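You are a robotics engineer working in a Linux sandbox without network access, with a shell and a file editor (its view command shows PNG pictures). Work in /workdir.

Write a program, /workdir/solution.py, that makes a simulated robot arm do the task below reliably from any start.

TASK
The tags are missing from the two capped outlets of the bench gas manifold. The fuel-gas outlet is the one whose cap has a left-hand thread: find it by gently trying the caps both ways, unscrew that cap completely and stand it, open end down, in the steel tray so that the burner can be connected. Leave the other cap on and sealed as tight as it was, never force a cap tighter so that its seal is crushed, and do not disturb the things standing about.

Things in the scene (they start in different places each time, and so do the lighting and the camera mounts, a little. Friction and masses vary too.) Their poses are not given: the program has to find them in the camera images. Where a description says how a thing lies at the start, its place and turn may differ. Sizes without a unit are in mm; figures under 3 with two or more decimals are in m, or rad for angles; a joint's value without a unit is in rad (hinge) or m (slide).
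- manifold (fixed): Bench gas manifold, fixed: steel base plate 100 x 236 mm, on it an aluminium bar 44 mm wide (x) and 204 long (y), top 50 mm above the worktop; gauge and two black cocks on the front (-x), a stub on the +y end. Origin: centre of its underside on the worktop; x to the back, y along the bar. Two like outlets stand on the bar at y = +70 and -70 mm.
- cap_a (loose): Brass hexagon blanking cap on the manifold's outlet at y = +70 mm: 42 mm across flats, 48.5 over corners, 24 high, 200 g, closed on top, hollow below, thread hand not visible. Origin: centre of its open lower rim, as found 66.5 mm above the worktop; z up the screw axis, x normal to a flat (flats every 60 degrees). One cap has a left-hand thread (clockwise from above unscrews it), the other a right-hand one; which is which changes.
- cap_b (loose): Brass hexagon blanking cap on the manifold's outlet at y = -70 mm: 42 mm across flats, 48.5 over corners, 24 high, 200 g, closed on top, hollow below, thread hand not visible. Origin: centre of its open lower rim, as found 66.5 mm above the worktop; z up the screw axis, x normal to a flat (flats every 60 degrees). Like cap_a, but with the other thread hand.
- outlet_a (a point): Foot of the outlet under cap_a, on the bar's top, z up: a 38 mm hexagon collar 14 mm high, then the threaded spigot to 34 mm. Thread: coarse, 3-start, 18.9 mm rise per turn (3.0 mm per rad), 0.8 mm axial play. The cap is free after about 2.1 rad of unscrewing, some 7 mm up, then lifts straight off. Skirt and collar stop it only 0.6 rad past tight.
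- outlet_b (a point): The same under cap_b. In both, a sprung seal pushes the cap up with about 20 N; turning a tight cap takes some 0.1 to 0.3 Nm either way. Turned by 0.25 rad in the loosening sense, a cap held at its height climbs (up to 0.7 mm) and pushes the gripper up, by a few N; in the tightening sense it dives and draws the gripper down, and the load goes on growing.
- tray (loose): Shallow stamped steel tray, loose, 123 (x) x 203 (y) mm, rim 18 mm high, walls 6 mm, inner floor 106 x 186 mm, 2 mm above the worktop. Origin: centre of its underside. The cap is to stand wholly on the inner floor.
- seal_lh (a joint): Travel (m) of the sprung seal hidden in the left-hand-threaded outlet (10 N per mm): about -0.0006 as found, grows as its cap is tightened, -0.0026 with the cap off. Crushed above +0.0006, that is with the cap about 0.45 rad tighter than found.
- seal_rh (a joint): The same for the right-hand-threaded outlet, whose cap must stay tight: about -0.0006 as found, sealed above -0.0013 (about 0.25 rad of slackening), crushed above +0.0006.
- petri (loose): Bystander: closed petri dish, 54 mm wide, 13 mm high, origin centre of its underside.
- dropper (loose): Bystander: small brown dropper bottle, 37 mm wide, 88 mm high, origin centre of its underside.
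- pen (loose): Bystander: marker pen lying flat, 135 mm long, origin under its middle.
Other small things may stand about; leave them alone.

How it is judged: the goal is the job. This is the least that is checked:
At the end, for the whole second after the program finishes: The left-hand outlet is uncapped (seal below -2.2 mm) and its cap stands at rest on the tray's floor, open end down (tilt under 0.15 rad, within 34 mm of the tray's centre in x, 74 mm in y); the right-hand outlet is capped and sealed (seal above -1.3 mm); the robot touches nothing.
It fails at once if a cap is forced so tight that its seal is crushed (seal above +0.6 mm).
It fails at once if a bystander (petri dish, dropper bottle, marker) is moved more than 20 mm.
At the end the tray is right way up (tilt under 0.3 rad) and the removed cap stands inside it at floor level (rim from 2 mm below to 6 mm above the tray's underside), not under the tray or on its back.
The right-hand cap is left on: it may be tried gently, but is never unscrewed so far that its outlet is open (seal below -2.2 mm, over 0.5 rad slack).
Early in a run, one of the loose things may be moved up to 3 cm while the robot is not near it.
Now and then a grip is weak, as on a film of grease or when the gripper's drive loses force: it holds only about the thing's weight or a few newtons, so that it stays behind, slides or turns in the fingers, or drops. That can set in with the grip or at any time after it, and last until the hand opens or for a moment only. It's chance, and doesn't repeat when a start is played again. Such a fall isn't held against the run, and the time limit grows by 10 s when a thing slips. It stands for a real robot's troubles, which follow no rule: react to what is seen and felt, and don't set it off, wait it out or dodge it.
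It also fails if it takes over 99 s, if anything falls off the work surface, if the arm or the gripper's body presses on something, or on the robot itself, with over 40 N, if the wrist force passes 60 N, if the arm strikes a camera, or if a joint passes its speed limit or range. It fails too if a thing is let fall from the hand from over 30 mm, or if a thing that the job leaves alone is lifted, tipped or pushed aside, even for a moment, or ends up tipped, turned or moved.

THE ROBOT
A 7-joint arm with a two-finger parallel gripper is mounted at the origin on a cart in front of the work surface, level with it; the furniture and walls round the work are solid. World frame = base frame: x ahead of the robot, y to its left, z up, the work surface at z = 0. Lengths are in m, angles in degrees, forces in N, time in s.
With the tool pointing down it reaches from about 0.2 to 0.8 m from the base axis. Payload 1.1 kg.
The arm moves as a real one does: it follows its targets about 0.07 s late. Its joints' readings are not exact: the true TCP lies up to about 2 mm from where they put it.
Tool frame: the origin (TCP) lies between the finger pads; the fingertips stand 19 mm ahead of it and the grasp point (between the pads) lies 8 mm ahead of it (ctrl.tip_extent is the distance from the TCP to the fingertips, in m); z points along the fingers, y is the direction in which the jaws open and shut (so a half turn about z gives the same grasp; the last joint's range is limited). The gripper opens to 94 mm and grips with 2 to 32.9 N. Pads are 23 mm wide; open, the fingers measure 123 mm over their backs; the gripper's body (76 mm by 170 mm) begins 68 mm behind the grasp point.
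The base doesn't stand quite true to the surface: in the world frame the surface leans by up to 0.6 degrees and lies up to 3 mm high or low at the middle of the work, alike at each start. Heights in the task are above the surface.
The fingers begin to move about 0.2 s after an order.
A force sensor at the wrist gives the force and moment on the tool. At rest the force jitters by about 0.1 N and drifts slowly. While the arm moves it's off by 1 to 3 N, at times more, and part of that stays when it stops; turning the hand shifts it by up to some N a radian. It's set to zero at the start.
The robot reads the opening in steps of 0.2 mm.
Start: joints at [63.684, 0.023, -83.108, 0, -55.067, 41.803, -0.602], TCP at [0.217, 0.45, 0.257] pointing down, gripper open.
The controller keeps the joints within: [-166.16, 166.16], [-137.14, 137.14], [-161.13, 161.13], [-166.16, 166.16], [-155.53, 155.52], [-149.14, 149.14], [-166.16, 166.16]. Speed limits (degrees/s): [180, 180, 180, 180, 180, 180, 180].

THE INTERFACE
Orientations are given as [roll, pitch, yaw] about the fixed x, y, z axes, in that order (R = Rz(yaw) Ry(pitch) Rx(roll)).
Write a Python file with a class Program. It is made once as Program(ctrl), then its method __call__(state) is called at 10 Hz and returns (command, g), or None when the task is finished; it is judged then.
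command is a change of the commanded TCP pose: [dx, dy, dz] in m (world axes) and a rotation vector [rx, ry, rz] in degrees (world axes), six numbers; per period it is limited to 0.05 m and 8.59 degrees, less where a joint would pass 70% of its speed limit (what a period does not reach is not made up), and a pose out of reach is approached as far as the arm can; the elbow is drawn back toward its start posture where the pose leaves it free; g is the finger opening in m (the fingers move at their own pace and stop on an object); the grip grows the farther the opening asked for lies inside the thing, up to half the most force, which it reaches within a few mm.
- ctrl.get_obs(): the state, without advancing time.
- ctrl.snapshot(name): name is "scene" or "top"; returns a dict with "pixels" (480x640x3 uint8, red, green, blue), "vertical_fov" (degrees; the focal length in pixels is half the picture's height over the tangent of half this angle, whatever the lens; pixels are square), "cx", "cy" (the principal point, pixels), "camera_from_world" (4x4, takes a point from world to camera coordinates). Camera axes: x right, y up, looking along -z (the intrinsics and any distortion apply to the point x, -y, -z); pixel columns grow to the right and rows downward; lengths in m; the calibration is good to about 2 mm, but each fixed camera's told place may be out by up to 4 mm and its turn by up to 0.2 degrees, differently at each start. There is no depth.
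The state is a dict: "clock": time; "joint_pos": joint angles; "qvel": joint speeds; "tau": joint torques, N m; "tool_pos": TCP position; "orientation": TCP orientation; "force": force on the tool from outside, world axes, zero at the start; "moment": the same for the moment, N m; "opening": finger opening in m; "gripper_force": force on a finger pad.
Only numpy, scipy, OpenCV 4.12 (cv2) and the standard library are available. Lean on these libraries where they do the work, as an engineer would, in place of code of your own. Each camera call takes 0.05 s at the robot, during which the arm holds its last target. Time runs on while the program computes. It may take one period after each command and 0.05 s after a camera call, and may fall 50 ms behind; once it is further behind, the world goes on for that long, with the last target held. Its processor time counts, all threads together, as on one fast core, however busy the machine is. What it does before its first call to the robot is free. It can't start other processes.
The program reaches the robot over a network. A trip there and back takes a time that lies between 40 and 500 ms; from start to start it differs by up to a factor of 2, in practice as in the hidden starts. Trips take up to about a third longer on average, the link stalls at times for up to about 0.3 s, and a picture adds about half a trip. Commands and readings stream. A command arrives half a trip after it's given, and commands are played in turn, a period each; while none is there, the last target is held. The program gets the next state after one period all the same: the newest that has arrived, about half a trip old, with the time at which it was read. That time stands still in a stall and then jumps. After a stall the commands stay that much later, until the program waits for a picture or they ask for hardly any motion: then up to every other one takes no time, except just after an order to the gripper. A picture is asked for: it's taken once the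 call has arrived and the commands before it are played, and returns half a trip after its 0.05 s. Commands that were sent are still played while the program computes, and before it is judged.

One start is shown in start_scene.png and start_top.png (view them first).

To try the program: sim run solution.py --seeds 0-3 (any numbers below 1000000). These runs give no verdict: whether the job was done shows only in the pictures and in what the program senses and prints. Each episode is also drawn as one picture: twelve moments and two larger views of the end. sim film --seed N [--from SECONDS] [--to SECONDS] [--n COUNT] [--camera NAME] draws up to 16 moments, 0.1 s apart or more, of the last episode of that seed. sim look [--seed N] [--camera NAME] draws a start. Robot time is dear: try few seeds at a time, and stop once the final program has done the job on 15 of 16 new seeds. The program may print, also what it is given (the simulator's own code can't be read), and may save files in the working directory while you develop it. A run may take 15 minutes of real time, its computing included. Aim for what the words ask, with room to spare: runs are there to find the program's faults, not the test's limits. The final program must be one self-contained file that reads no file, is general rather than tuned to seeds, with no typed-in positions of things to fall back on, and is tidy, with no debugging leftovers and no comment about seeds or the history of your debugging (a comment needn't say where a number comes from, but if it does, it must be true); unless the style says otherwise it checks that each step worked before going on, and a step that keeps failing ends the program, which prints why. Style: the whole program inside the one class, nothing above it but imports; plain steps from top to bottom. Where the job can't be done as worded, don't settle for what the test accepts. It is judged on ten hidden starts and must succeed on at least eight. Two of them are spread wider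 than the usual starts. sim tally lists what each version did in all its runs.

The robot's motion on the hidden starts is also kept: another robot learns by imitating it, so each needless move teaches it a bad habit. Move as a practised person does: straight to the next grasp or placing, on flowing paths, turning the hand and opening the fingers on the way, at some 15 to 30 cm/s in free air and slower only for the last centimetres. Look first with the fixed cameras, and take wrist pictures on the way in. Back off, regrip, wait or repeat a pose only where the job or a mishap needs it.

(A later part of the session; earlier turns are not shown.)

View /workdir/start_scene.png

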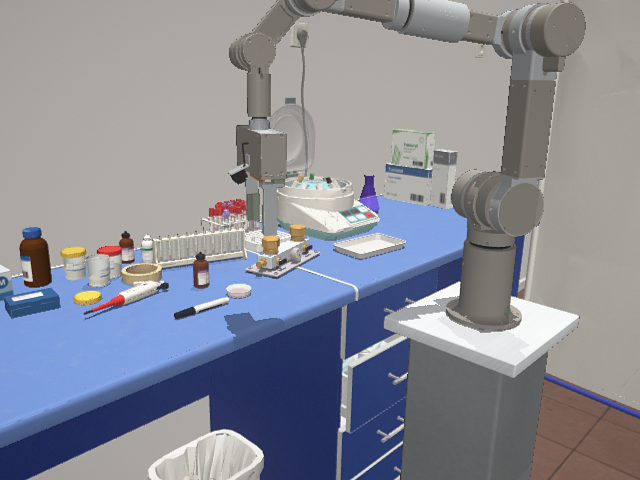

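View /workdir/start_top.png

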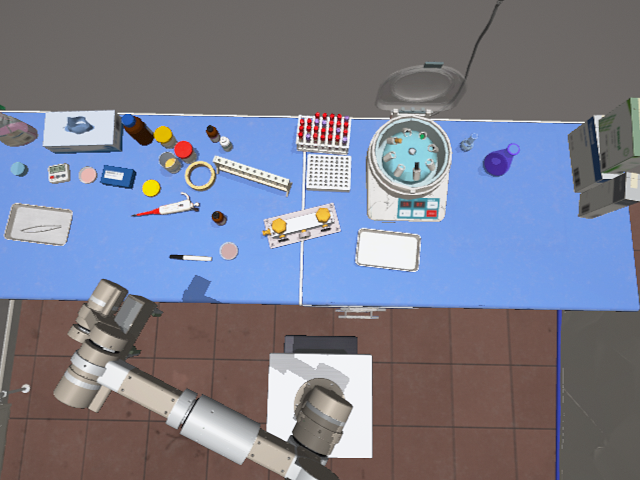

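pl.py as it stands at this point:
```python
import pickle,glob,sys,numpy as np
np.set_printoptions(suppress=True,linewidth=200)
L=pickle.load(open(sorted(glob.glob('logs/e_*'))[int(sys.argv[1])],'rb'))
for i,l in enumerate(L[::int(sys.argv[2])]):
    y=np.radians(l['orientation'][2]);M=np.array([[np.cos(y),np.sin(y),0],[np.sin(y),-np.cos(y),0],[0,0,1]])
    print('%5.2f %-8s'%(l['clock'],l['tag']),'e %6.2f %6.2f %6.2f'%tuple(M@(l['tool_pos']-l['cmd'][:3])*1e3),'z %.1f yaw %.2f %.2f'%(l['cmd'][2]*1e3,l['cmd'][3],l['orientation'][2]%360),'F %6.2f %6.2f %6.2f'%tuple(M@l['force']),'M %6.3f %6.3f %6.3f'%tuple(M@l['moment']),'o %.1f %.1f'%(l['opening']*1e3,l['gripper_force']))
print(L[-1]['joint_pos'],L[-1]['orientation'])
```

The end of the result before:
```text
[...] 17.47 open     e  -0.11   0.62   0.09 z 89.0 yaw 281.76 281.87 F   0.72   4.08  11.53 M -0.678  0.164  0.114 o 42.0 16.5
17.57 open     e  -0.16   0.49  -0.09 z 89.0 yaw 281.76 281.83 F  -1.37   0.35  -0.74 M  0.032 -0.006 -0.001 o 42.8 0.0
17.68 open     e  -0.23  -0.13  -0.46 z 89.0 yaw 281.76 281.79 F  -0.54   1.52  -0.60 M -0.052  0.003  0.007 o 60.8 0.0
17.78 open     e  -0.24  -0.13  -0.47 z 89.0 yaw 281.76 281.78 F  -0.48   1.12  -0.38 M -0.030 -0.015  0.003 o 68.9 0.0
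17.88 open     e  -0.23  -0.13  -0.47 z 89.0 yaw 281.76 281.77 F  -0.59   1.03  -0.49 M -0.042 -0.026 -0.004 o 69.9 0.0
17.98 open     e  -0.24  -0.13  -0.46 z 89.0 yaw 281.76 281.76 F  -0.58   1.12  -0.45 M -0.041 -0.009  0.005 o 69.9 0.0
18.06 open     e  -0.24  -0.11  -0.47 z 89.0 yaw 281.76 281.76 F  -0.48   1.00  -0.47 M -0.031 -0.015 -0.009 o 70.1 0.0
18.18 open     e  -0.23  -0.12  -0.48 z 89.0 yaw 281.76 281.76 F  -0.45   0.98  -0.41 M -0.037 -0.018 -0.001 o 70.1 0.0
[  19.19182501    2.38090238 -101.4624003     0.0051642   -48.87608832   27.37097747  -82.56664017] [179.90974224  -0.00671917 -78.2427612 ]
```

```bash
cd /workdir; python3 pl.py 1 2 | sed -n '18,200p'
```

View /workdir/pics/film_18_0.png

```text
 3.59 go       e  -0.37  -0.11   0.65 z 89.0 yaw 258.42 258.41 F  -0.66  -0.11  -0.08 M -0.002  0.007 -0.012 o 70.1 0.0
 3.80 go       e  -0.36  -0.11   0.64 z 89.0 yaw 258.42 258.41 F  -0.66  -0.18  -0.02 M  0.009  0.007  0.003 o 70.1 0.0
 3.99 close    e  -0.37  -0.13   0.67 z 89.0 yaw 258.42 258.41 F  -0.65  -0.08   0.00 M  0.013  0.000 -0.001 o 70.1 0.0
 4.20 close    e  -0.36  -0.12   0.65 z 89.0 yaw 258.42 258.41 F  -0.62  -0.08  -0.02 M -0.008 -0.009  0.007 o 70.1 0.0
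 4.38 close    e  -0.36  -0.10   0.64 z 89.0 yaw 258.42 258.41 F  -0.70  -0.17  -0.04 M  0.004  0.001 -0.004 o 70.1 0.0
 4.57 close    e  -1.19  -2.80   0.93 z 89.0 yaw 258.42 258.41 F   0.95  -9.88  -0.92 M  1.551  0.295  0.035 o 43.0 4.0
 4.79 close    e  -1.24  -2.99   1.06 z 89.0 yaw 258.42 258.46 F  -0.96  -4.72   1.06 M  0.800 -0.064  0.036 o 42.0 8.1
 4.98 close    e  -1.18  -2.94   1.04 z 89.0 yaw 258.42 258.46 F  -0.53  -5.66   0.10 M  0.951 -0.027  0.044 o 42.0 6.5
 5.20 close    e  -1.17  -2.95   1.05 z 89.0 yaw 258.42 258.45 F  -0.76  -5.74   0.02 M  0.963 -0.035  0.050 o 42.0 6.5
 5.40 close    e  -1.20  -2.93   1.04 z 89.0 yaw 258.42 258.46 F  -0.64  -5.74   0.10 M  0.954 -0.027  0.050 o 42.0 6.5
 5.59 centre   e  -1.18  -2.72   1.03 z 89.0 yaw 258.42 258.46 F  -0.75  -5.77   0.07 M  0.954 -0.029  0.047 o 42.0 6.5
 5.81 centre   e  -1.18  -2.66   1.05 z 89.0 yaw 258.42 258.46 F  -0.68  -5.64   0.09 M  0.956 -0.025  0.044 o 42.0 6.5
 5.99 centre   e  -1.18  -2.66   1.05 z 89.0 yaw 258.42 258.46 F  -0.68  -5.55   0.06 M  0.949 -0.033  0.046 o 42.0 6.5
 6.20 centre   e  -1.19  -2.67   1.06 z 89.0 yaw 258.42 258.46 F  -0.79  -5.69   0.19 M  0.958 -0.032  0.052 o 42.0 6.5
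 6.41 centre   e  -1.19  -2.66   1.04 z 89.0 yaw 258.42 258.46 F  -0.61  -5.64   0.14 M  0.947 -0.029  0.045 o 42.0 6.5
 6.60 centre   e  -1.19  -2.45   1.06 z 89.0 yaw 258.42 258.46 F  -0.79  -5.75   0.08 M  0.955 -0.035  0.043 o 42.0 6.5
 6.78 centre   e  -1.18  -2.37   1.03 z 89.0 yaw 258.42 258.46 F  -0.65  -5.70   0.10 M  0.942 -0.037  0.044 o 42.0 6.5
 7.00 centre   e  -1.18  -2.37   1.06 z 89.0 yaw 258.42 258.46 F  -0.85  -6.21  -0.07 M  1.051 -0.055  0.060 o 42.0 6.5
 7.19 centre   e  -1.16  -2.37   1.05 z 89.0 yaw 258.42 258.46 F  -0.77  -6.07   0.13 M  1.049 -0.038  0.049 o 42.0 6.5
 7.40 centre   e  -1.16  -2.36   1.04 z 89.0 yaw 258.42 258.45 F  -0.81  -6.34   0.04 M  1.054 -0.048  0.050 o 42.0 6.5
 7.60 centre   e  -1.18  -2.14   1.06 z 89.0 yaw 258.42 258.46 F  -0.84  -6.28   0.08 M  1.059 -0.046  0.052 o 42.0 6.5
 7.80 centre   e  -1.17  -2.06   1.05 z 89.0 yaw 258.42 258.46 F  -0.75  -6.18   0.24 M  1.043 -0.042  0.051 o 42.0 6.5
 8.01 centre   e  -1.18  -2.06   1.05 z 89.0 yaw 258.42 258.46 F  -0.80  -6.21   0.08 M  1.044 -0.048  0.050 o 42.0 6.5
 8.17 centre   e  -1.17  -2.05   1.05 z 89.0 yaw 258.42 258.46 F  -0.81  -6.23   0.07 M  1.041 -0.047  0.051 o 42.0 6.5
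 8.40 centre   e  -1.18  -2.06   1.06 z 89.0 yaw 258.42 258.46 F  -0.80  -6.34   0.13 M  1.048 -0.055  0.049 o 42.0 6.5
 8.60 turn-9   e  -1.17  -2.07   1.05 z 89.0 yaw 257.01 258.45 F  -0.85  -6.19   0.07 M  1.050 -0.057  0.043 o 42.0 6.5
 8.79 turn-9   e  -1.18  -2.05   1.04 z 89.0 yaw 253.92 258.46 F  -0.88  -6.23   0.13 M  1.058 -0.051  0.050 o 42.0 6.5
 9.00 turn-9   e  -1.26  -2.05   1.06 z 89.0 yaw 250.82 256.59 F  -0.77  -6.34  -0.13 M  1.133 -0.099  0.114 o 42.4 6.5
 9.20 turn-9   e  -1.39  -2.05   1.09 z 89.0 yaw 249.42 253.44 F  -1.61  -7.65   0.66 M  1.284 -0.201  0.141 o 43.2 6.5
 9.38 turn-9   e  -1.51  -2.05   1.11 z 89.0 yaw 249.42 250.84 F  -1.65  -7.42   0.03 M  1.425 -0.294  0.140 o 43.8 6.5
 9.59 turn-9   e  -1.54  -2.05   1.11 z 89.0 yaw 249.42 249.73 F  -2.20  -8.38   0.12 M  1.503 -0.322  0.157 o 44.0 6.5
 9.77 turn-9   e  -1.56  -2.03   1.11 z 89.0 yaw 249.42 249.70 F  -2.17  -8.52   0.18 M  1.502 -0.315  0.149 o 44.2 6.5
 9.98 turn18   e  -1.56  -2.05   1.11 z 89.0 yaw 250.19 249.70 F  -2.26  -8.39   0.16 M  1.515 -0.321  0.150 o 44.2 6.5
10.20 turn18   e  -1.57  -2.05   1.13 z 89.0 yaw 255.11 249.70 F  -2.08  -8.50   0.19 M  1.510 -0.315  0.160 o 44.2 6.5
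10.41 turn18   e  -1.44  -2.00   1.08 z 89.0 yaw 261.72 251.44 F  -0.79  -7.80   0.14 M  1.348 -0.113  0.112 o 43.6 6.5
10.57 turn18   e  -1.24  -2.00   1.07 z 89.0 yaw 266.64 255.92 F  -0.57  -6.02  -0.56 M  1.029 -0.003  0.091 o 42.4 6.5
10.80 turn18   e  -0.81  -1.57   1.02 z 89.0 yaw 267.42 263.02 F  -0.98  -3.51   0.51 M  0.658  0.013 -0.044 o 42.0 6.5
11.00 turn18   e  -0.60  -1.37   1.02 z 89.0 yaw 267.42 266.95 F  -0.25  -4.17   0.43 M  0.650 -0.031 -0.047 o 42.0 6.5
11.20 turn18   e  -0.55  -1.31   1.02 z 89.0 yaw 267.42 267.45 F  -1.04  -6.10   0.08 M  0.980 -0.086 -0.032 o 42.0 6.5
11.41 turn18   e  -0.56  -1.30   1.01 z 89.0 yaw 267.42 267.46 F  -0.97  -6.08  -0.08 M  0.963 -0.082 -0.042 o 42.0 6.5
11.57 turn-9   e  -0.56  -1.31   1.01 z 89.0 yaw 266.01 267.45 F  -0.97  -6.00  -0.11 M  0.980 -0.076 -0.041 o 42.0 6.5
11.79 turn-9   e  -0.56  -1.32   1.03 z 89.0 yaw 262.92 267.45 F  -1.00  -6.08   0.00 M  0.966 -0.075 -0.022 o 42.0 6.5
11.98 turn-9   e  -0.59  -1.34   1.01 z 89.0 yaw 259.82 265.84 F  -0.11  -7.09  -0.12 M  1.122 -0.057  0.110 o 42.0 6.5
12.20 turn-9   e  -0.69  -1.36   1.03 z 89.0 yaw 258.42 262.46 F  -1.67  -7.34   0.33 M  1.298 -0.169  0.135 o 42.8 6.5
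12.40 turn-9   e  -0.80  -1.43   1.07 z 89.0 yaw 258.42 259.69 F  -1.46  -8.54   0.49 M  1.489 -0.263  0.151 o 43.6 6.5
12.59 turn-9   e  -0.84  -1.46   1.08 z 89.0 yaw 258.42 258.76 F  -2.41  -8.73   0.55 M  1.569 -0.309  0.154 o 44.0 6.5
12.79 turn-9   e  -0.84  -1.46   1.09 z 89.0 yaw 258.42 258.73 F  -2.30  -8.61   0.59 M  1.575 -0.299  0.161 o 44.0 6.5
13.00 push     e  -0.84  -1.47   0.59 z 89.5 yaw 258.42 258.73 F  -2.14  -8.69   0.59 M  1.573 -0.311  0.152 o 44.0 6.5
13.20 push     e  -0.84  -1.48   0.59 z 89.5 yaw 258.42 258.73 F  -2.08  -8.62   0.61 M  1.572 -0.311  0.155 o 44.0 6.5
13.40 push     e  -0.85  -1.47   0.60 z 89.5 yaw 258.42 258.73 F  -2.19  -8.63   0.64 M  1.565 -0.300  0.161 o 44.0 6.5
13.59 push     e  -0.83  -1.46   0.58 z 89.5 yaw 258.42 258.73 F  -2.17  -8.76   0.71 M  1.567 -0.308  0.146 o 44.0 6.5
13.80 push     e  -0.85  -1.45   1.09 z 89.0 yaw 258.42 258.73 F  -2.27  -8.63   0.63 M  1.569 -0.302  0.153 o 44.0 6.5
13.97 push     e  -0.84  -1.47   1.08 z 89.0 yaw 258.42 258.73 F  -2.12  -8.85   0.61 M  1.571 -0.317  0.145 o 44.0 6.5
14.20 push     e  -0.85  -1.47   1.10 z 89.0 yaw 258.42 258.73 F  -2.28  -8.66   0.54 M  1.574 -0.308  0.147 o 44.0 6.5
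14.40 push     e  -0.83  -1.97   1.10 z 89.0 yaw 258.42 258.73 F  -2.25  -8.63   0.57 M  1.568 -0.302  0.152 o 44.0 6.5
14.57 push     e  -0.84  -1.97   1.09 z 89.0 yaw 258.42 258.73 F  -2.25  -8.64   0.58 M  1.569 -0.305  0.156 o 44.0 6.5
14.80 push     e  -0.83  -1.97   1.08 z 89.0 yaw 258.42 258.70 F  -2.26  -8.53   0.46 M  1.570 -0.297  0.149 o 44.0 6.5
14.99 push     e  -0.83  -1.95   1.06 z 89.0 yaw 258.42 258.70 F  -2.33  -8.61   0.51 M  1.572 -0.307  0.169 o 44.0 6.5
15.20 push     e  -0.83  -1.46   1.10 z 89.0 yaw 258.42 258.70 F  -2.16  -8.69   0.49 M  1.571 -0.302  0.146 o 44.0 6.5
15.39 push     e  -0.85  -1.46   1.10 z 89.0 yaw 258.42 258.70 F  -2.16  -8.57   0.51 M  1.581 -0.303  0.152 o 44.0 6.5
15.53 push     e  -0.84  -1.47   1.10 z 89.0 yaw 258.42 258.70 F  -2.21  -8.62   0.44 M  1.570 -0.309  0.155 o 44.0 6.5
15.81 push     e  -1.34  -1.48   1.10 z 89.0 yaw 258.42 258.70 F  -2.31  -8.64   0.57 M  1.565 -0.304  0.154 o 44.0 6.5
16.00 push     e  -1.34  -1.49   1.10 z 89.0 yaw 258.42 258.70 F  -2.12  -8.58   0.43 M  1.574 -0.300  0.157 o 44.0 6.5
16.20 push     e  -1.34  -1.47   1.09 z 89.0 yaw 258.42 258.70 F  -2.15  -8.47   0.46 M  1.575 -0.308  0.147 o 44.0 6.5
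16.41 push     e  -1.34  -1.46   1.09 z 89.0 yaw 258.42 258.70 F  -2.13  -8.51   0.63 M  1.585 -0.307  0.149 o 44.0 6.5
16.57 push     e  -0.85  -1.47   1.09 z 89.0 yaw 258.42 258.70 F  -2.14  -8.49   0.52 M  1.579 -0.304  0.147 o 44.0 6.5
16.80 push     e  -0.84  -1.47   1.10 z 89.0 yaw 258.42 258.70 F  -2.15  -8.53   0.46 M  1.570 -0.311  0.156 o 44.0 6.5
17.00 push     e  -0.85  -1.47   1.10 z 89.0 yaw 258.42 258.70 F  -2.23  -8.57   0.62 M  1.566 -0.301  0.153 o 44.0 6.5
17.18 open     e  -0.84  -1.46   1.08 z 89.0 yaw 258.42 258.70 F  -2.19  -8.56   0.39 M  1.570 -0.298  0.152 o 44.0 6.5
17.39 open     e  -0.83  -1.46   1.09 z 89.0 yaw 258.42 258.70 F  -2.12  -8.64   0.50 M  1.577 -0.301  0.151 o 44.0 6.5
17.61 open     e  -0.77  -1.23   1.06 z 89.0 yaw 258.42 258.69 F  -2.07  -4.38   1.67 M  0.952 -0.319  0.083 o 44.7 2.7
17.78 open     e   1.09   2.30  -0.36 z 89.0 yaw 258.42 258.56 F  -0.75  -0.23  -0.11 M  0.007 -0.002 -0.001 o 67.9 0.0
18.00 open     e   1.12   2.33  -0.51 z 89.0 yaw 258.42 258.50 F  -0.82  -0.10   0.13 M  0.000 -0.007 -0.001 o 69.9 0.0
18.19 open     e   1.12   2.33  -0.50 z 89.0 yaw 258.42 258.48 F  -0.68  -0.13   0.13 M  0.010 -0.006  0.001 o 70.1 0.0
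[ 17.12604457   9.1312511  -94.46566217  -0.06820517 -47.11723774  29.72937057 -61.33706207] [ 179.64261689   -0.27091075 -101.52027069]
```

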